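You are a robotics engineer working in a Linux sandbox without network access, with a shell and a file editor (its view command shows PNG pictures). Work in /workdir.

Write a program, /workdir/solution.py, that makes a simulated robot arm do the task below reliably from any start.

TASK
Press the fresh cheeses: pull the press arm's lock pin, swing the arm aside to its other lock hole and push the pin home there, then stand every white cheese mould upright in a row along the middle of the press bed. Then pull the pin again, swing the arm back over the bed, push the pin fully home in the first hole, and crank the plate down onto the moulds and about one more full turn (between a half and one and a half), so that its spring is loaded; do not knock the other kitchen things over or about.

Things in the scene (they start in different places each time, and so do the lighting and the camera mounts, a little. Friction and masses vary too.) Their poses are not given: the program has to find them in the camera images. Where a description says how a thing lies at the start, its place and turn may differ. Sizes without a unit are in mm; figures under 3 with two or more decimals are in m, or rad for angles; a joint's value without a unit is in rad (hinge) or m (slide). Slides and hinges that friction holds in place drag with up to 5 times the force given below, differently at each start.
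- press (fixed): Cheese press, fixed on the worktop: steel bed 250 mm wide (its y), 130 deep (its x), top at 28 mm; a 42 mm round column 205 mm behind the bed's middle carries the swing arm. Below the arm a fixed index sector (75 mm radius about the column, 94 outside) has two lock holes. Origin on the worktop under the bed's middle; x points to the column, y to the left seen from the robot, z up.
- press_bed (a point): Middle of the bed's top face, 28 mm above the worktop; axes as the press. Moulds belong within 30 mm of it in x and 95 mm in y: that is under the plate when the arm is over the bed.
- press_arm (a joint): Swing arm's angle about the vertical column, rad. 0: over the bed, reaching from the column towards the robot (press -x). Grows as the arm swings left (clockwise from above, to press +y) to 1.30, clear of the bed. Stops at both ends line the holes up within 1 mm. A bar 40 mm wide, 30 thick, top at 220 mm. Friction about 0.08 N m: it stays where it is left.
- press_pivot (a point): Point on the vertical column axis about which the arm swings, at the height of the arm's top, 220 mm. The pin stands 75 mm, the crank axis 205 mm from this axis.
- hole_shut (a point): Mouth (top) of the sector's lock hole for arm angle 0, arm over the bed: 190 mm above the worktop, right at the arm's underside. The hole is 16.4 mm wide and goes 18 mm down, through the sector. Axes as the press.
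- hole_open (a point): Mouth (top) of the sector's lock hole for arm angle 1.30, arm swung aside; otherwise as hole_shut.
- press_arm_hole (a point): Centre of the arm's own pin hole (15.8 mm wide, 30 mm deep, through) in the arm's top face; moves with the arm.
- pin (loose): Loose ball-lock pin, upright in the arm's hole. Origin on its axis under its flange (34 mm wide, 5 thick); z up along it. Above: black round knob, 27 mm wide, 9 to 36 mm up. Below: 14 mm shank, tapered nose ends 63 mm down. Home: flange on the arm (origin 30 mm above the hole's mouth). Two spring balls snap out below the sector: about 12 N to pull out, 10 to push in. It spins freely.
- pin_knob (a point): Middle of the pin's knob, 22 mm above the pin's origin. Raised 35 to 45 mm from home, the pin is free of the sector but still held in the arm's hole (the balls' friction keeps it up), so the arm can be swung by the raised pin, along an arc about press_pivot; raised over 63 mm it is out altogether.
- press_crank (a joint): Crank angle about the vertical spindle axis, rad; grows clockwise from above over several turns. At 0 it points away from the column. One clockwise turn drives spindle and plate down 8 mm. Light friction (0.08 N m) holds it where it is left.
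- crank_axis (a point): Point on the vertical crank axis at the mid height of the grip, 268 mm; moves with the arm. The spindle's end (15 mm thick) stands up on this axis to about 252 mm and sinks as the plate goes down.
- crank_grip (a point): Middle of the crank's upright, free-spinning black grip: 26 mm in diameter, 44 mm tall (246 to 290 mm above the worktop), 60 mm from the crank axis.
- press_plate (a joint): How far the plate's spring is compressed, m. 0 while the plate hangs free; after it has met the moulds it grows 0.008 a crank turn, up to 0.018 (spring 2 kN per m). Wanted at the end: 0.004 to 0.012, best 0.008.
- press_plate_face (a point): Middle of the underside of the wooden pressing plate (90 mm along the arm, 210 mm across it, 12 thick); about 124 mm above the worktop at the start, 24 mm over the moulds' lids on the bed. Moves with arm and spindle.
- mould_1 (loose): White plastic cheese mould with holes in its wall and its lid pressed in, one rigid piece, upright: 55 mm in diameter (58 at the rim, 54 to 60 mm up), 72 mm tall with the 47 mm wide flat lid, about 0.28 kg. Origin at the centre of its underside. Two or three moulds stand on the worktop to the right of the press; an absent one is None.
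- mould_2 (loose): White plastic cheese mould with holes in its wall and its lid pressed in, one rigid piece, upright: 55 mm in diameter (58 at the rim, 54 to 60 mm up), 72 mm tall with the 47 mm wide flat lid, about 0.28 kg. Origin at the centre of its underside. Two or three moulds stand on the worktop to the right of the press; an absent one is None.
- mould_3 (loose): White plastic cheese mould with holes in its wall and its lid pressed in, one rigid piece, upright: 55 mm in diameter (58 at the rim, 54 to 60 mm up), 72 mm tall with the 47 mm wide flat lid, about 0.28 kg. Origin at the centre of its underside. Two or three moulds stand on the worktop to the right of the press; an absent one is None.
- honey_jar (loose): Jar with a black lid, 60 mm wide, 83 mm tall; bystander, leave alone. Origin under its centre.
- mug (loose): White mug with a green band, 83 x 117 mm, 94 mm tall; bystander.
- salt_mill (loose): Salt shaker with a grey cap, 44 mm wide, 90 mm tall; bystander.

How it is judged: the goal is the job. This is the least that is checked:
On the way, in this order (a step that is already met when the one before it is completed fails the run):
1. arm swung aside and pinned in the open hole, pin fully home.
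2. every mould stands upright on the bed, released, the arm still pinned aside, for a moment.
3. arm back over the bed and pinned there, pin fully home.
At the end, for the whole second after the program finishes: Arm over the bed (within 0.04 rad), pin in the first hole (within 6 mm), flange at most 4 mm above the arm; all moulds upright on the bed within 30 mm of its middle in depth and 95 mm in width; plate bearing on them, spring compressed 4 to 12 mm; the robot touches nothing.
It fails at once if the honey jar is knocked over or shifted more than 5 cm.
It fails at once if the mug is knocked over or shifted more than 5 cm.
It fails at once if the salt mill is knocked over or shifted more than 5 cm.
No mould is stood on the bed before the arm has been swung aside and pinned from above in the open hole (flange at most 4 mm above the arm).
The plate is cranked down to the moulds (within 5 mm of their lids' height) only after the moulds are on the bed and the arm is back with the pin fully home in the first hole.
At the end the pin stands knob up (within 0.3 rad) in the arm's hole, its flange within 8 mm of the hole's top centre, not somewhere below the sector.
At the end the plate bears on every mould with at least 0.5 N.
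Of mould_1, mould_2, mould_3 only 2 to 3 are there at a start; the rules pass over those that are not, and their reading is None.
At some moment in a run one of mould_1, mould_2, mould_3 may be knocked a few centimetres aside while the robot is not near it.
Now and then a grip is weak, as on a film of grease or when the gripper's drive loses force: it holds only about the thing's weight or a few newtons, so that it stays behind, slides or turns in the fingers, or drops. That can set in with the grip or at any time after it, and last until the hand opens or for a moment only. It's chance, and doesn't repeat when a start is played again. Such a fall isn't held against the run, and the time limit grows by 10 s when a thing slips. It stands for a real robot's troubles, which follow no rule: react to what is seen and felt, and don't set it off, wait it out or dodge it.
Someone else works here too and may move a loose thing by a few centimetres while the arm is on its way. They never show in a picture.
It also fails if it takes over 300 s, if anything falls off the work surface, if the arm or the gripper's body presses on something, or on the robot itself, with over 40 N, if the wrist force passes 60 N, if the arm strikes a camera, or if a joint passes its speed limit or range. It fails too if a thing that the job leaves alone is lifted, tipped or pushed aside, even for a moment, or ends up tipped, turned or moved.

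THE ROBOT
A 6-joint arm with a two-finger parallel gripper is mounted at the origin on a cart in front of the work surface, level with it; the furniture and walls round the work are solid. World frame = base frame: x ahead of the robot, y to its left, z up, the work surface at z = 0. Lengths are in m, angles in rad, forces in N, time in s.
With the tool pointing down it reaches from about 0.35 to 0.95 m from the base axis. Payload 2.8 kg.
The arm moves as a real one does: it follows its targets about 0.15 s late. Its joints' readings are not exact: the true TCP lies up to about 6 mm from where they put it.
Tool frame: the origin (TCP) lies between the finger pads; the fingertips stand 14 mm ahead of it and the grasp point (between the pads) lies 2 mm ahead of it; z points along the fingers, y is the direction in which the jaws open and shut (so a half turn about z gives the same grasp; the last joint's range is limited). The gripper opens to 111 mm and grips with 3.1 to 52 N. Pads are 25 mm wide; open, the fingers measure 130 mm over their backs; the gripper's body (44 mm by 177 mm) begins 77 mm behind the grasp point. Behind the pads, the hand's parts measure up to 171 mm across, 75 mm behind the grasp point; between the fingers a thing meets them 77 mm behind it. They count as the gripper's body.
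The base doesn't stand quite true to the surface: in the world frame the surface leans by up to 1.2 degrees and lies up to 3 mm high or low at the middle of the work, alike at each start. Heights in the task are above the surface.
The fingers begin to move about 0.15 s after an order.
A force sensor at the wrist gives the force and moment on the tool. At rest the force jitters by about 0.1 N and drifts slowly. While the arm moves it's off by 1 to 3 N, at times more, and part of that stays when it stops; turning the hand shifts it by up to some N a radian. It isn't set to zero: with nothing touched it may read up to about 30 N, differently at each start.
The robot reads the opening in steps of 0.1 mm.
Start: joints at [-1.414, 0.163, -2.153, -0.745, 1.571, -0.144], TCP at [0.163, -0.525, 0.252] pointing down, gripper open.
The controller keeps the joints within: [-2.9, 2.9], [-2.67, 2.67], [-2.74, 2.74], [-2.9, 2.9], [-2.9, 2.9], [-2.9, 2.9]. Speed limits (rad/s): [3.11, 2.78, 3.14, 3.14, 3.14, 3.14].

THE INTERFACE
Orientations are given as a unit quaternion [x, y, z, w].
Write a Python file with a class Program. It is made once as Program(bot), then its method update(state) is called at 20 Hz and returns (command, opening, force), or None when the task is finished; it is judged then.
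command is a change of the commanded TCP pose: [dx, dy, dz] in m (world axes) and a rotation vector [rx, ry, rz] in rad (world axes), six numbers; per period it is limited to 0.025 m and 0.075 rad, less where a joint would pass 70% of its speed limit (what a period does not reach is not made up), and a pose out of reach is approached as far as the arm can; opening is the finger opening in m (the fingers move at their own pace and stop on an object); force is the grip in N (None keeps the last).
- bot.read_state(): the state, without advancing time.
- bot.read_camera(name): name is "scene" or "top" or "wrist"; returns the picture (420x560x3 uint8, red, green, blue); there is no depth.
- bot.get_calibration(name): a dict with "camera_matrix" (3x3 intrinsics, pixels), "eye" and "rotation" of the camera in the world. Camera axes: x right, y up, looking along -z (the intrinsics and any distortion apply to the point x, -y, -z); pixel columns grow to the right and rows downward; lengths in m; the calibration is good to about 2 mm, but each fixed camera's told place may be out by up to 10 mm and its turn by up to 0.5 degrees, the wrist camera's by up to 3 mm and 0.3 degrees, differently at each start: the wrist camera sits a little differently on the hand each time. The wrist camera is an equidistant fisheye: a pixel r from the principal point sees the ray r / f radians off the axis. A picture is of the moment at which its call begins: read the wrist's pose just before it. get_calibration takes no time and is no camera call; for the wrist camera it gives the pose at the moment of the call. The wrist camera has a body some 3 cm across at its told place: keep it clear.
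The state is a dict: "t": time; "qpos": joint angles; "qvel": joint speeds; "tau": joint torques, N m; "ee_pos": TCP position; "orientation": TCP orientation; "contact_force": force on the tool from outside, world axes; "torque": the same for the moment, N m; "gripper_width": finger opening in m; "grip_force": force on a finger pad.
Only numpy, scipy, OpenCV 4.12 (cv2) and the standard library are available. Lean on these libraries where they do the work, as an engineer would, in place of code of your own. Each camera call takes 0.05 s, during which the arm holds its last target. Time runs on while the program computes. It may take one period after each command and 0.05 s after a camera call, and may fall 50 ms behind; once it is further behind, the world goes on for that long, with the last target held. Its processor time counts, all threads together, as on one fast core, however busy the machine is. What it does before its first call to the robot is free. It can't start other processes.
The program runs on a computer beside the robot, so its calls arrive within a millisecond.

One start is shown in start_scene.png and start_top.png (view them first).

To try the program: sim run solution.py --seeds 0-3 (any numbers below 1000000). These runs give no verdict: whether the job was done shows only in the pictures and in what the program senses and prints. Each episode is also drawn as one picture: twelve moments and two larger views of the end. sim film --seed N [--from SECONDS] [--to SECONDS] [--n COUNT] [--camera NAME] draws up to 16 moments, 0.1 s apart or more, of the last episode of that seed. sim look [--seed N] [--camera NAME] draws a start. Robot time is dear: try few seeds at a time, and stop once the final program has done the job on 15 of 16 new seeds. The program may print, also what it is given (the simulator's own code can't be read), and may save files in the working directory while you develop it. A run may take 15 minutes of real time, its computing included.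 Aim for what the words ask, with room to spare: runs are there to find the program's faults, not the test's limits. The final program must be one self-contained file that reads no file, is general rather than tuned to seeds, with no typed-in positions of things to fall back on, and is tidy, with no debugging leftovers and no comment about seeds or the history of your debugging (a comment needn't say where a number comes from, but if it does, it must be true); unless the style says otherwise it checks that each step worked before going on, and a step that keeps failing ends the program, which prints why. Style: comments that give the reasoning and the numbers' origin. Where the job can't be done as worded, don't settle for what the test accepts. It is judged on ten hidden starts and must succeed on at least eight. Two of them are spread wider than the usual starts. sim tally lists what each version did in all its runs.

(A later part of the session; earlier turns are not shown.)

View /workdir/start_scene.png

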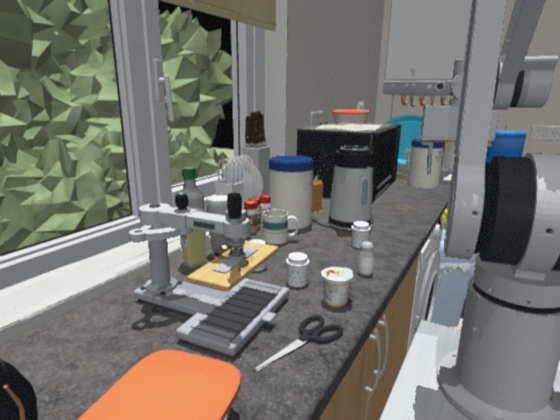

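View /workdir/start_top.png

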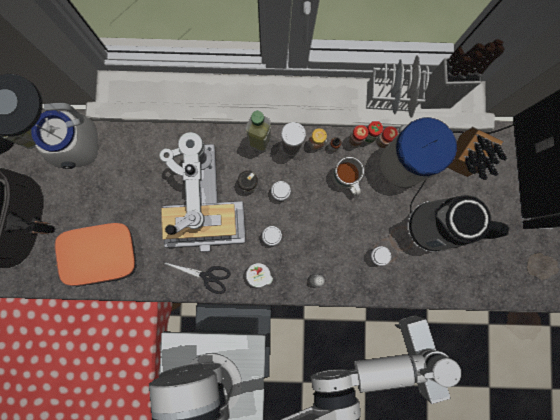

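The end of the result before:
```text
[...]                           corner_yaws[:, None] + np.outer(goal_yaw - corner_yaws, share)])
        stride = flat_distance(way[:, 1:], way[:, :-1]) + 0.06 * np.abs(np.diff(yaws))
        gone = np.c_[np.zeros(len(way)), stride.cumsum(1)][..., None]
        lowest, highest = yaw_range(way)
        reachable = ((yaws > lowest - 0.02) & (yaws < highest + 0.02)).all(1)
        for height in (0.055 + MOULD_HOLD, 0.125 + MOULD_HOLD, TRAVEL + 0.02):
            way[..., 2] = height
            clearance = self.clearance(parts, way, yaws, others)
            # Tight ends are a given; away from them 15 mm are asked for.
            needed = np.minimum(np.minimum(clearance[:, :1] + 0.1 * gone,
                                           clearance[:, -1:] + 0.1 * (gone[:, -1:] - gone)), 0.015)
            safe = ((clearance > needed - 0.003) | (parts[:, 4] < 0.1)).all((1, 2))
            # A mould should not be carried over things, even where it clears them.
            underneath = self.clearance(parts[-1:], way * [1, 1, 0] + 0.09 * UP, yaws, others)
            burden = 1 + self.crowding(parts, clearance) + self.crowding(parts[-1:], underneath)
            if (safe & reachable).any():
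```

```bash
cd /workdir && time sim run solution.py --seeds 204-207 2>&1 | tee -a dev/final.txt; sim tally | tail -1
```

```bash
cd /workdir && sed -n 760,1130p solution.py
```

```bash
cd /workdir && sed -n 1130,1448p solution.py
```

```text
seed 204: ran (152.6 s, 7.4 s of it while the program computed)
  peaks (forces smoothed over 0.04 s; joint_speed as a share of its limit): {'wrist_N': 24.19, 'joint_speed': 0.4}; upsets: ['mould_1 knocked at 25.5 s']
  printed:
      26.4 s  found the press and 2 moulds
      56.0 s  arm pinned at 1.305 rad, pin 0.0 mm from home
      92.2 s  the moulds stand in a row
     118.4 s  arm pinned at 0.012 rad, pin 0.0 mm from home
     122.2 s  plate at 121.6 mm, spring at 0.0 mm
     151.0 s  plate at 99.9 mm, spring at 7.6 mm
     151.0 s  done
seed 205: ran (177.32 s, 9.47 s of it while the program computed)
  peaks (forces smoothed over 0.04 s; joint_speed as a share of its limit): {'wrist_N': 22.34, 'joint_speed': 0.4}; upsets: ['mould_1 knocked at 14.4 s', 'mould_1 was moved 21 mm at 60.8 s']
  printed:
      26.0 s  found the press and 3 moulds
      56.7 s  arm pinned at 1.300 rad, pin 0.0 mm from home
     114.5 s  the moulds stand in a row
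     140.5 s  arm pinned at 0.013 rad, pin 0.0 mm from home
     144.6 s  plate at 124.8 mm, spring at 0.0 mm
     175.7 s  plate at 99.9 mm, spring at 7.6 mm
     175.7 s  done
seed 206: ran (188.08 s, 13.63 s of it while the program computed)
  peaks (forces smoothed over 0.04 s; joint_speed as a share of its limit): {'wrist_N': 22.95, 'joint_speed': 0.4}; upsets: ['mould_3 knocked at 64.0 s', 'mould_1 was moved 22 mm at 96.3 s']
  printed:
      26.0 s  found the press and 2 moulds
      42.7 s  the pin slipped in the fingers
      68.2 s  arm pinned at 1.303 rad, pin 0.0 mm from home
      71.0 s  a mould was moved against something: mapping the worktop again
     126.2 s  the moulds stand in a row
     152.0 s  arm pinned at 0.013 rad, pin 0.0 mm from home
     155.9 s  plate at 124.1 mm, spring at 0.0 mm
     186.4 s  plate at 100.4 mm, spring at 8.2 mm
     186.4 s  done
seed 207: ran (167.45 s, 6.95 s of it while the program computed)
  peaks (forces smoothed over 0.04 s; joint_speed as a share of its limit): {'wrist_N': 23.28, 'joint_speed': 0.41}; upsets: ['mould_2 knocked at 49.1 s', 'mould_1 was moved 16 mm at 57.4 s']
  printed:
      25.9 s  found the press and 3 moulds
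      54.1 s  arm pinned at 1.301 rad, pin 0.0 mm from home
     105.7 s  the moulds stand in a row
     131.6 s  arm pinned at 0.013 rad, pin 0.0 mm from home
     135.8 s  plate at 123.4 mm, spring at 0.0 mm
     165.8 s  plate at 99.6 mm, spring at 7.4 mm
     165.8 s  done
seed 204 drawn, picture: /workdir/pics/film_29_204.png
seed 205 drawn, picture: /workdir/pics/film_29_205.png
seed 206 drawn, picture: /workdir/pics/film_29_206.png
seed 207 drawn, picture: /workdir/pics/film_29_207.png
4 run
version 12, solution.py as it stands: 8 runs, on seeds 200-207; peak wrist force 33 N, highest fall 0 mm, largest shift of a thing to be left alone 0 mm

real	8m34.153s
user	0m0.072s
sys	0m0.042s
```

```text
            if (safe & reachable).any():
                break
        best = ((burden[:, 1:] * stride).sum(1) + 100 * ~safe + 1000 * ~reachable).argmin()
        return [(way[best, i].copy(), yaws[best, i]) for i in (0, len(share), -1)]


# ---------------------------------------------------------------- the arm

def ease(share):
    return share * share * (3 - 2 * share)


class Arm:
    """Motion and sensing in the worktop's frame, with the hand pointing straight down."""

    def __init__(self, bot):
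        self.bot = bot
        self.state = bot.read_state()
        self.frame, self.mount = WORLD, np.zeros(2)
        self.sent = np.array(self.state["ee_pos"])        # the commanded pose, in the world
        self.sent_rotation = Rotation.from_quat(self.state["orientation"])
        tool_x = self.sent_rotation.apply([1, 0, 0])
        self.yaw = np.arctan2(tool_x[1], tool_x[0])
        self.opening, self.grip = self.state["gripper_width"], 20.0
        self.rest_forces = []
        self.zero, self.turning_bias = np.zeros(3), 0j

    @property
    def target(self):
        return self.frame.point(self.sent)

    @property
    def position(self):
        return self.frame.point(self.state["ee_pos"])

    @property
    def width(self):
        return self.state["gripper_width"]

    @property
    def force(self):
        """The outside force since the last tare."""
        tool_x = Rotation.from_quat(self.state["orientation"]).apply([1, 0, 0])
        bias = self.turning_bias * complex(*tool_x[:2])
        return (self.state["contact_force"] - np.array([bias.real, bias.imag, 0])) \
            @ self.frame.axes - self.zero

    def learn_bias(self):
        """Part of the sensor's offset turns with the hand; fit it to the readings at rest."""
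        yaws, forces = (np.array(column) for column in zip(*self.rest_forces))
        design = np.c_[np.ones(len(yaws)), np.exp(1j * yaws)]
        self.turning_bias = np.linalg.lstsq(design, forces[:, :2] @ [1, 1j], rcond=None)[0][1]

    def tare(self):
        readings = []
        for _ in range(3):
            yield from self.wait(DT)
            readings.append(self.force)
        self.zero = self.zero + np.mean(readings, 0)

    def step(self, position, yaw=None):
        """Command one period's move."""
        self.yaw = self.yaw if yaw is None else yaw
        rotation = (Rotation.from_matrix(self.frame.axes)
                    * Rotation.from_euler("xz", [np.pi, self.yaw]))
        shift = self.frame.origin + self.frame.axes @ position - self.sent
        turn = (rotation * self.sent_rotation.inv()).as_rotvec()
        # Stay under the interface's limits, so that `sent` remains the true target.
        shift *= 0.024 / max(np.linalg.norm(shift), 0.024)
        turn *= 0.072 / max(np.linalg.norm(turn), 0.072)
        self.sent = self.sent + shift
        self.sent_rotation = Rotation.from_rotvec(turn) * self.sent_rotation
        yield np.r_[shift, turn]

    def wait(self, seconds):
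        for _ in range(round(seconds / DT)):
            yield from self.step(self.target)

    def move(self, goal, yaw=None, speed=0.3, stop=None):
        """A straight move with eased ends; False if `stop()` cut it short."""
        start, start_yaw = self.target, self.yaw
        yaw = start_yaw if yaw is None else yaw
        distance, turn = np.linalg.norm(goal - start), abs(yaw - start_yaw)
        # Easing peaks at 1.5 times the mean speed; the root keeps acceleration under 1 m/s^2.
        seconds = max(1.5 * distance / speed, 1.5 * turn / 1.3, np.sqrt(6 * distance),
                      np.sqrt(turn))
        periods = int(np.ceil(seconds / DT))
        for share in ease(np.arange(1, periods + 1) / max(periods, 1)):
            if stop and stop():
                return False
            yield from self.step(start + share * (goal - start),
                                 start_yaw + share * (yaw - start_yaw))
        return True

    def settle(self):
        """Wait until the arm, which follows 0.15 s late, has come to rest."""
        yield from self.wait(0.2)
        for _ in range(12):
            if np.abs(self.state["qvel"]).max() < 0.015:
                return
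            yield from self.wait(DT)

    def rise(self, height=TRAVEL):
        if self.target[2] < height:
            yield from self.move(np.r_[self.target[:2], height])

    def travel(self, point, yaw, height=TRAVEL):
        """Up, over to `point`, and to rest there."""
        yield from self.rise(height)
        goal = np.r_[point[:2], height]
        yaw = np.clip(yaw, *yaw_range(goal))
        for _ in range(3):
            yield from self.move(goal, yaw, speed=0.4)
            yield from self.settle()
            if np.linalg.norm(self.position - goal) < 0.005:
                self.rest_forces.append((yaw, np.array(self.state["contact_force"])))
                return
            # The controller dropped part of the move: start afresh from where the arm is.
            self.sent = np.array(self.state["ee_pos"])
            self.sent_rotation = Rotation.from_quat(self.state["orientation"])
        raise Failure(f"the arm cannot reach {np.round(goal, 3)}")

    def look(self, name="wrist"):
        hand = self.bot.read_state()["orientation"]
        calibration = self.bot.get_calibration(name)
        view = View(name, self.bot.read_camera(name), calibration, hand)
        return view.place(self.frame, self.mount)

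    def give(self, wanted=0.0):
        """One period's yielding to the outside force, to bring it to `wanted`."""
        return np.clip(COMPLIANCE * (self.force - wanted), -0.02, 0.02) * DT

    def descend(self, goal, speed=0.06):
        """Lower the hand to `goal`; False, and back up, if it meets something."""
        yield from self.tare()
        start = self.target
        arrived = yield from self.move(goal, speed=speed, stop=lambda: self.force[2] > 5)
        if not arrived:
            yield from self.step(self.position + 0.005 * UP)
            yield from self.move(start)
        yield from self.settle()
        return arrived

    def close(self, grip, size, yielding=True):
        """Close on a thing `size` wide, centring the hand on it; True if it is held."""
        yield from self.tare()
        self.opening, self.grip = 0.0, grip
        widths = []
        while len(widths) < 8 or (np.ptp(widths[-5:]) > 0.0003 and len(widths) < 60):
            yield from self.step(self.target + self.give() * [1, 1, 0] * yielding)
            widths.append(self.width)
        return self.holds(size)

    def holds(self, size):
        return abs(self.width - size) < 0.005

    def release(self, opening):
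        self.opening = opening
        for _ in range(40):
            yield from self.wait(DT)
            if abs(self.width - opening) < 0.003:
                return

    def press_down(self, lowest, limit, yielding):
        """Go down until the force reaches `limit` (True) or the TCP is at `lowest` (False).

        The speed is low all the way, as contact may come early: what the hand
        travels during its delay is added to the force, at 8 N/mm.
        """
        for _ in range(200):
            push = self.force[2]
            if push > limit:
                # The target runs 2 mm ahead of the hand; take that back.
                yield from self.step(np.r_[self.target[:2], self.position[2]])
                return True
            if self.position[2] < lowest:
                return False
            yield from self.step(self.target + self.give() * [1, 1, 0] * yielding
                                 - UP * 0.012 * DT * np.clip(1.2 - push / limit, 0.2, 1))
        return False

    def relax(self, seconds=0.4, wanted=0.0):
        """Let stored force out, so that nothing jumps when the fingers open."""
        for _ in range(round(seconds / DT)):
            yield from self.step(self.target + self.give(wanted))


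# ---------------------------------------------------------------- the job

BED_ALARM = "a mould on the bed seems to have moved"


class Program:
    def __init__(self, bot):
        self.arm = Arm(bot)
        self.press = self.room = None
        self.moulds = []
        self.camera_errors = {}      # where each fixed camera puts the press, less where it is
        self.bed_picture = None      # the scene camera's, from when the bed was last checked
        self.job = self.run()

    def update(self, state):
        self.arm.state = state
        command = next(self.job, None)
        return None if command is None else (command, self.arm.opening, self.arm.grip)

    def report(self, text):
        print(f"{self.arm.state['t']:6.1f} s  {text}")

    def run(self):
        try:
            yield from self.survey()
            yield from self.fill_press()
            if self.bed_changed():
                self.report("a mould under the plate seems to have moved: opening again")
                # If the closer look finds nothing to put right, the alarm was false.
                if (yield from self.fill_press()) and self.bed_changed():
                    raise Failure("the moulds do not stay in their row")
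            yield from self.crank_down()
            self.report("done")
        except Failure as failure:
            self.report(f"stopped: {failure}")

    def fill_press(self):
        """Open the press, complete the row and shut it again; True if a mould was handled."""
        yield from self.pin_arm(OPEN_ANGLE)
        handled = yield from self.load_bed()
        yield from self.pin_arm(0.0)
        return handled

    # ---- looking round

    def survey(self):
        """Find the press, the moulds and the free space."""
        arm = self.arm
        top, scene = arm.look("top"), arm.look("scene")
        self.press = press = find_press(top)
        self.moulds = self.moulds_from_top(top)
        views = yield from self.fly_over()

        # Pictures of the press at different yaws also show where the camera sits on the hand.
        close = []
        for reach, turn in ((0.12, -1.3), (0.20, 1.0), (0.19, 0.0), (PIN_REACH, 0.0)):
            yield from arm.travel(press.on_arm(reach, 0), press.yaw + turn)
            close.append(arm.look())
        arm.learn_bias()
        surface = self.level(views)
        for view in [top] + close:
            view.place(surface)
        arm.frame, arm.mount, self.press = find_lean(close, refine_press(close, find_press(top)),
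                                                     surface)
        for view in [top, scene] + close:
            view.place(arm.frame, arm.mount)
        self.check_press(close)
        seen_from_aside = fit_press([scene], self.press, dict(x=0.006, y=0.006, z=0.006),
                                    Press.plate_outlines, reaches=(12, 8, 4, 2))[0]
        self.camera_errors = {"top": find_press(top).foot - self.press.foot,
                              "scene": seen_from_aside.foot - self.press.foot}

        # The top camera saw every mould at one moment, so its count stands even if one was
        # knocked during the flight. The wrist camera's places are the better ones.
        top.eye = top.eye - self.camera_errors["top"]
        self.moulds = self.moulds_from_top(top)
        seen = self.map_worktop(views)
        for index, place in pair_up(self.moulds, seen, 0.1).items():
            self.moulds[index] = place
        if len(self.moulds) < 3:
            self.moulds += [place for place in seen if
                            all(flat_distance(place, known) > 0.1 for known in self.moulds)]
        if len(self.moulds) not in (2, 3):
            raise Failure(f"found {len(self.moulds)} moulds instead of two or three")
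        self.report(f"found the press and {len(self.moulds)} moulds")

    def area(self):
        """The part of the worktop that matters: the bed, and to its right as far as the reach."""
        y = self.press.on_bed()[1]
        return Grid((0.2, y - 0.85), (0.88, y + 0.17), 0.0025)

    def moulds_from_top(self, view):
        """The moulds right of the press; the robot's white cart, under 0.32 m away, is left out."""
        area = self.area()
        likely = ((self.press.bed_coordinates(area.points(0))[..., 1] < -0.05)
                  & (np.hypot(area.x, area.y) > 0.32))
        score = worktop_mould_map(view, area) * likely
        return [place for _, place in peaks(score, area, 0.83, 0.03)]

    def fly_over(self):
        """Zigzag over the moulds with the fingers shut, so that they hide little."""
        bed = self.press.on_bed()
        right = max(min([place[1] for place in self.moulds] + [bed[1] - 0.4]) - 0.04, -0.68)
        yield from self.arm.rise(SURVEY)
        self.arm.opening = 0.0
        views = []
        for row, y in enumerate(np.linspace(right, bed[1], int((bed[1] - right) / 0.14) + 2)):
            far = min(bed[0] + 0.16, np.sqrt(0.8 ** 2 - y ** 2))
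            near = max(bed[0] - 0.21, np.sqrt(max(0.37 ** 2 - y ** 2, 0)))
            for x in np.linspace(near, far, 3 if row < 2 else 2)[::-1 if row % 2 else 1]:
                yield from self.arm.travel((x, y), -np.pi / 2, SURVEY)
                views.append(self.arm.look().place(WORLD))
        return views

    def level(self, views):
        """Put a flight's pictures into the frame of the surface that they show."""
        surface = find_surface(views, Grid(self.area().low, (0.8, self.press.on_bed()[1]), 0.003))
        for view in views:
            view.place(surface)
        return surface

    def map_worktop(self, views):
        """Make the map of free space; returns the moulds that convince in three pictures."""
        area = self.area()
        scores = np.sort([worktop_mould_map(view, area) for view in views], 0)[-3:].mean(0)
        seen = [place for _, place in peaks(scores, area, 0.8, 0.03)
                if not over_bed(self.press, place, 0.02)]
        matched = pair_up(self.moulds, seen, 0.025)
        unseen = [place for index, place in enumerate(self.moulds) if index not in matched]
        self.room = Room(views, area, self.press, seen + unseen)
        return seen

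    def look_fixed(self, name):
        """A fixed camera's picture, its pose corrected by how it saw the press."""
        view = self.arm.look(name)
        view.eye = view.eye - self.camera_errors[name]
        return view

    def check_press(self, views):
        if min(support(views, outlines, 1.5) for outlines in
               (self.press.frame_outlines(), self.press.pin_outlines())) < 0.5:
            raise Failure("the press or its pin does not look as expected")

    # ---- the pin and the swing arm

    def look_at_arm(self):
        """Measure the swing and the pin's lift from two places, ending over the pin."""
        views = []
        for reach in (0.17, PIN_REACH):
            yield from self.arm.travel(self.press.on_arm(reach, 0), self.press.arm_yaw)
            views.append(self.arm.look())
        self.press = find_arm(views, self.press)
        self.check_press(views)
        self.press = replace(self.press, lift=max(self.press.lift, 0.0))   # nothing is below home

    def pin_arm(self, goal):
        """Bring the arm to the stop at `goal` and pin it there."""
        for attempt in range(7):
            yield from self.look_at_arm()
            swing, lift = self.press.swing, self.press.lift
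            if abs(swing - goal) < IN_HOLE and lift < 0.0025:
                self.report(f"arm pinned at {swing:.3f} rad, pin {lift * 1000:.1f} mm from home")
                return
            if attempt < 6:
                trouble = yield from self.shift_pin(goal)
                yield from self.arm.relax()
                yield from self.arm.release(0.055)
                if trouble:
                    self.report(trouble)
        raise Failure(f"the arm could not be pinned at {goal:.2f} rad")

    def shift_pin(self, goal):
        """Pull the pin, swing the arm by it and push it home; returns what went wrong, if anything.

        The jaws lie across the arm, so that they push the pin round instead of
        relying on friction, and the fingers stay clear of the crank.
        """
        arm = self.arm
        arm.opening = 0.055
        yield from arm.travel(self.press.pin(0), self.press.arm_yaw)
        yield from arm.release(0.055)
        if not (yield from arm.descend(self.press.pin(KNOB_HOLD))):
            return "the hand met something on its way to the pin"
        if not (yield from arm.close(40.0, 0.027)):
```

```text
        if not (yield from arm.close(40.0, 0.027)):
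            return "the fingers missed the pin's knob"
        home = arm.position[2] - self.press.lift

        # A pin that is in the right hole already, but not home, only needs the push.
        if abs(self.press.swing - goal) > IN_HOLE or self.press.lift > 0.025:
            if not (yield from self.pull_pin(home)):
                return "the pin slipped in the fingers"
            if not (yield from self.swing_arm(goal)):
                return "the arm did not reach its stop"

        # The push ends on the flange, well over the balls' 10 N. If the fingers slide down
        # the knob, they meet the flange 7 mm lower and push on that.
        for limit in (16.0, 27.0):
            landed = yield from arm.press_down(home - 0.012, limit, yielding=True)
            if landed and arm.position[2] < home + 0.003:
                return None
        return "the pin did not go home"

    def pull_pin(self, home):
        """Raise the pin to 40 mm, the middle of its free range, and see that it came along."""
        arm = self.arm
        # One picture mixes lift with sideways error, so only the change is trusted.
        error = find_pin([arm.look()], self.press).lift - self.press.lift
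        for _ in range(80):
            missing = home + 0.040 - arm.target[2]
            if abs(missing) < 0.0003 or abs(arm.force[2]) > 25:
                break
            yield from arm.step(arm.target + arm.give() * [1, 1, 0]
                                + UP * DT * np.clip(5 * missing, -0.025, 0.025))
        yield from arm.settle()
        self.press = replace(self.press, lift=find_pin([arm.look()], self.press).lift - error)
        return arm.holds(0.027) and self.press.lift > 0.0345     # the nose is clear from 33 mm

    def swing_arm(self, goal):
        """Lead the raised pin along its arc until the stop pushes back."""
        arm = self.arm
        sense = 1.0 if goal > OPEN_ANGLE / 2 else -1.0
        offset = arm.target - self.press.pin(0)
        swing, rate = self.press.swing, 0.0
        for _ in range(300):
            here = replace(self.press, swing=swing)
            forward = sense * heading(here.arm_yaw + np.pi / 2)
            resistance = -arm.force @ forward
            left = sense * (goal - swing)
            # Friction takes up to 5.3 N at the pin, and the moving sensor errs by 3 N.
            if resistance > 13 or left < -0.2 or not arm.holds(0.027):
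                break
            # With a joint over 0.25 rad/s the hand strays 7 mm in height (measured).
            rate = min(rate + 0.05, np.clip(2.5 * (left - 0.02), 0.08, 0.2))
            swing += sense * rate * DT
            give = arm.give()
            offset += give - (give @ forward) * forward
            here = replace(self.press, swing=swing)
            yield from arm.step(here.pin(0) + offset,
                                self.press.yaw - np.clip(swing, 0, OPEN_ANGLE))
        self.press = replace(self.press, swing=np.clip(swing, 0, OPEN_ANGLE))
        yield from arm.relax(0.6, -2.0 * forward)
        return left < 0.05 and arm.holds(0.027)

    # ---- the moulds

    def spot_moulds(self, around, span):
        """Update the moulds' places from one wrist picture; returns the indices of those seen."""
        found = find_moulds(self.arm.look(), self.press, around, span, self.room.front)
        seen = pair_up(self.moulds, found, 0.12)
        for index, base in seen.items():
            self.moulds[index] = base
        return set(seen)

    def watch_worktop(self, held):
        """Follow, with the top camera, moulds that were moved out of the wrist camera's sight."""
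        seen = pair_up(self.moulds, self.moulds_from_top(self.look_fixed("top")), 0.1)
        for index, base in seen.items():
            known = self.moulds[index]
            if index != held and flat_distance(base, known) > 0.012 \
                    and not over_bed(self.press, known):
                self.moulds[index] = base

    def bed_changed(self):
        """Does the scene camera, which also sees under the plate, miss a mould at its place?

        Measured: changing shadows leave a likeness over 0.55, a shift mostly under 0.3.
        """
        if self.bed_picture is None:
            return False
        now = self.look_fixed("scene")
        return any(wall_pattern(now, base) @ wall_pattern(self.bed_picture, base) < 0.4
                   for base in self.moulds if over_bed(self.press, base))

    def others(self, index):
        return self.moulds[:index] + self.moulds[index + 1:]

    def next_move(self):
        """(mould, place) to do next, or None when the row is complete.

        The row is filled from its far end, so that no mould has to pass another.
        72 mm between places leaves 14 mm between rims and 23 mm to the allowed width.
        """
        row = (0.072, 0.0, -0.072) if len(self.moulds) == 3 else (0.045, -0.045)
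        places = np.array([self.press.on_bed(y=y) for y in row])
        distance = flat_distance(np.array(self.moulds)[:, None], places)
        empty = [slot for slot in range(len(row)) if distance[:, slot].min() > 0.009]
        # Moulds on the bed come first: out of line, they may block a place.
        loose = sorted((index for index in range(len(row)) if distance[index].min() > 0.009),
                       key=lambda index: (not over_bed(self.press, self.moulds[index], 0.03),
                                          distance[index].min()))
        for index in loose:
            astray = over_bed(self.press, self.moulds[index])
            for slot in sorted(empty, key=lambda s: distance[index, s]) if astray else empty:
                if np.delete(distance[:, slot], index).min() > 2 * RIM_RADIUS + 0.004:
                    return index, places[slot]
        if loose:
            raise Failure("the moulds on the bed block each other's places")
        return None

    def look_at_bed(self):
        """See where the moulds on the bed stand; all that should be there must be seen."""
        expected = {i for i, base in enumerate(self.moulds) if over_bed(self.press, base)}
        if not expected:
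            return
        seen = set()
        # Slanting views show the shaded walls; shadows and glare differ from place to place.
        for x, y in ((-0.12, 0.06), (0.12, 0.06), (-0.05, -0.08), (0.05, 0.16), (-0.1, 0.16)):
            yield from self.arm.travel(self.press.on_bed(x, y), self.row_yaw())
            picture = self.look_fixed("scene")
            seen |= self.spot_moulds(self.press.on_bed(), 0.18)
            if expected <= seen:
                self.bed_picture = picture
                return
        raise Failure("a mould on the bed does not stand upright")

    def load_bed(self):
        """Complete the row; True if that took any handling."""
        trouble = None
        for turn in range(len(self.moulds) + 6):
            yield from self.look_at_bed()
            move = self.next_move()
            if move is None:
                self.report("the moulds stand in a row")
                return turn > 0
            # A shadow can raise the bed alarm, and would do so every time: heed it once.
            trouble = yield from self.shift_mould(*move, watch_bed=trouble != BED_ALARM)
            if trouble:
                self.report(trouble)
        raise Failure("the moulds could not be brought onto the bed")

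    def find_again(self, index):
        """Look for a mould from above and round about its last known place."""
        last = self.moulds[index]
        for shift in ((0, 0), (0.06, 0.08), (-0.04, -0.08)):
            yield from self.arm.travel(last[:2] + shift, self.arm.yaw)
            if index in self.spot_moulds(last, 0.16):
                return
        raise Failure("a mould is lost or has fallen over")

    def approach(self, index):
        """Bring the open hand to just over a mould; False if the mould keeps moving.

        It may be moved at any time, so it is looked at from high up, from half way down
        and with the fingertips 12 mm over its lid. If it or a neighbour has moved, the
        plan starts anew.
        """
        arm = self.arm
        in_shadow = False
        for _ in range(5):
            planned, base = np.array(self.moulds), self.moulds[index]
            if not over_bed(self.press, base, 0.06) and self.room.may_be_stale(base):
                self.report("a mould was moved against something: mapping the worktop again")
                views = yield from self.fly_over()
                self.level(views)
                self.map_worktop(views)
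            yaw, arm.opening = self.room.plan_grasp(base, self.others(index), self.row_yaw())
            yield from arm.travel(base, yaw)
            for height in (None, 0.15, LID_TOP + 0.026):
                if height:
                    yield from arm.move(self.moulds[index] + height * UP)
                    yield from arm.settle()
                if index not in self.spot_moulds(base, 0.12) and not in_shadow:
                    # If it turns out to be where it was, the hand's own shadow hid it, and
                    # only seeing it somewhere else counts from then on.
                    yield from self.find_again(index)
                    in_shadow = flat_distance(self.moulds[index], base) < 0.01
                    break
                if flat_distance(planned, np.array(self.moulds)).max() > 0.01:
                    break
            else:
                return True
        return False

    def row_yaw(self):
        """The hand's yaw at the bed: jaws across the row, camera away from the swung arm."""
        return self.press.yaw - np.pi / 2

    def shift_mould(self, index, place, watch_bed):
        """Take one mould to its place; returns what went wrong, if anything."""
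        arm = self.arm
        if not (yield from self.approach(index)):
            return "a mould keeps moving"
        base, opening = self.moulds[index], arm.opening
        yield from arm.move(np.r_[base[:2], arm.target[2]])
        if not (yield from arm.descend(base + MOULD_HOLD * UP, speed=0.05)):
            return "the hand met something on its way to a mould"
        if not (yield from arm.close(30.0, MOULD_GAUGE, yielding=False)):
            yield from arm.release(opening)
            return "the fingers missed a mould"
        # Over the bed the hand itself would be in the scene camera's way.
        if watch_bed and not over_bed(self.press, base) and self.bed_changed():
            yield from arm.release(opening)
            return BED_ALARM
        self.watch_worktop(held=index)

        for waypoint, yaw in self.room.plan_carry(base, arm.yaw, place, self.row_yaw(),
                                                  self.others(index)):
            yield from arm.move(waypoint, yaw, speed=0.2,
                                stop=lambda: not arm.holds(MOULD_GAUGE))
        yield from arm.settle()
        if not arm.holds(MOULD_GAUGE):
            self.moulds[index] = arm.position * [1, 1, 0]
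            yield from arm.release(0.066)     # no wider: the way was planned for shut fingers
            yield from self.find_again(index)
            return "a mould slipped out of the fingers"

        # Set it down by touch: it may have slid up to 24 mm down the pads.
        yield from arm.move(place + (MOULD_HOLD + 0.027) * UP, speed=0.15)
        yield from arm.settle()
        yield from arm.tare()
        yield from arm.press_down(place[2] + MOULD_HOLD - 0.008, 5.0, yielding=False)
        yield from arm.release(0.078)
        self.moulds[index] = place
        return None

    # ---- the crank

    def look_at_crank(self, stance):
        """Measure the crank's angle and the plate's height from three places over `stance`.

        The height is returned, as measured from the worktop.
        """
        yield from self.arm.rise()
        self.arm.opening = 0.11      # the fingers out of the picture's middle
        views = []
        for x, y in ((0.04, 0.0), (-0.05, 0.05), (-0.05, -0.05)):
            yield from self.arm.travel(stance.on_bed(x, y), stance.yaw)
            views.append(self.arm.look())
        press = max((replace(self.press, plate=plate) for plate in np.arange(0.09, 0.135, 0.003)),
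                    key=lambda p: support(views, p.plate_outlines(), 1.0))
        press = fit_press(views, press, dict(x=0.003, y=0.003, z=0.002, swing=0.02, plate=0.005))[0]
        # Fitted by its own outline alone, the plate's height repeats to about 0.5 mm (measured).
        plate = fit_press(views, replace(press, z=0.0, plate=press.plate + press.z),
                          dict(x=0.003, y=0.003, swing=0.02, plate=0.005),
                          Press.plate_outlines)[0].plate
        self.press = find_crank(views, replace(press, plate=plate - press.z))
        self.check_press(views)
        if support(views, self.press.plate_outlines(), 1.5) < 0.5 \
                or support(views, self.press.grip_outlines(), 2.0) < 0.5:
            raise Failure("the plate or the crank cannot be made out")
        return plate

    def crank_down(self):
        """Crank until the spring is compressed by one turn."""
        start = self.press        # the same viewpoints each time, so that their errors cancel
        first_height = height = yield from self.look_at_crank(start)
        first_angle = self.press.crank
        lids = BED_TOP + LID_TOP
        for _ in range(5):
            # Once the plate rests on the lids, further travel of the spindle goes into the spring.
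            travel = (self.press.crank - first_angle) / (2 * np.pi) * PITCH
            spring = travel - (first_height - height)
            self.report(f"plate at {height * 1000:.1f} mm, spring at {spring * 1000:.1f} mm")
            if spring > 0.003 and abs(height - lids) > 0.005:
                raise Failure("the plate is not where the moulds' lids should stop it")
            if abs(spring - PITCH) < 0.0015:
                if abs(self.press.swing) > IN_HOLE:
                    raise Failure("the arm came loose while cranking")
                return
            to_go = PITCH - spring + (0.0 if spring > 0.003 else height - lids)
            trouble = yield from self.turn_crank(2 * np.pi * to_go / PITCH)
            if trouble:
                self.report(trouble)
            height = yield from self.look_at_crank(start)
        raise Failure("the spring could not be loaded")

    def turn_crank(self, angle):
        """Turn the crank by `angle`; returns what went wrong, if anything.

        The shut fingers push the free-spinning grip round from behind. Clamping it would
        not do: whenever a joint reverses, the hand leaves the circle by 3 mm (measured),
        and a clamped grip would answer that with tens of newtons.
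        """
        arm, start = self.arm, self.press
        sense = np.sign(angle)
        # The fingers touch the grip about 26 mm, or 0.44 rad, behind it; they come down
        # 20 mm further back.
        touching, clear = 0.44 * sense, 0.78 * sense

        def fingers(crank):
            return replace(start, crank=crank).grip(CRANK_PUSH)

        at, goal = start.crank - clear, start.crank + angle - touching
        arm.opening = 0.0
        yield from arm.travel(fingers(at), start.yaw)
        yield from arm.release(0.0)
        if not (yield from arm.descend(fingers(at))):
            return "the hand met something on its way to the crank"
        rate = 0.0
        # The crank's friction takes up to 6.7 N along the circle; a slanting push needs more.
        while abs(goal - at) > 0.002 and np.linalg.norm(arm.force) < 25:
            left = abs(goal - at)
            top_rate = 0.4 if sense * (at - start.crank) < -0.3 else 1.2     # meet it gently
            rate = min(rate + 0.08, top_rate, np.sqrt(2 * left), left / DT)
            at += sense * rate * DT
            yield from arm.step(fingers(at))
        arrived = abs(goal - at) <= 0.002
        if arrived:
            yield from arm.settle()
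        yield from arm.move(fingers(at - 0.25 * sense))
        self.press = replace(start, crank=at + touching)
        return None if arrived else "the crank resists"
```

View /workdir/pics/film_29_204.png

View /workdir/pics/film_29_205.png

View /workdir/pics/film_29_206.png

View /workdir/pics/film_29_207.png

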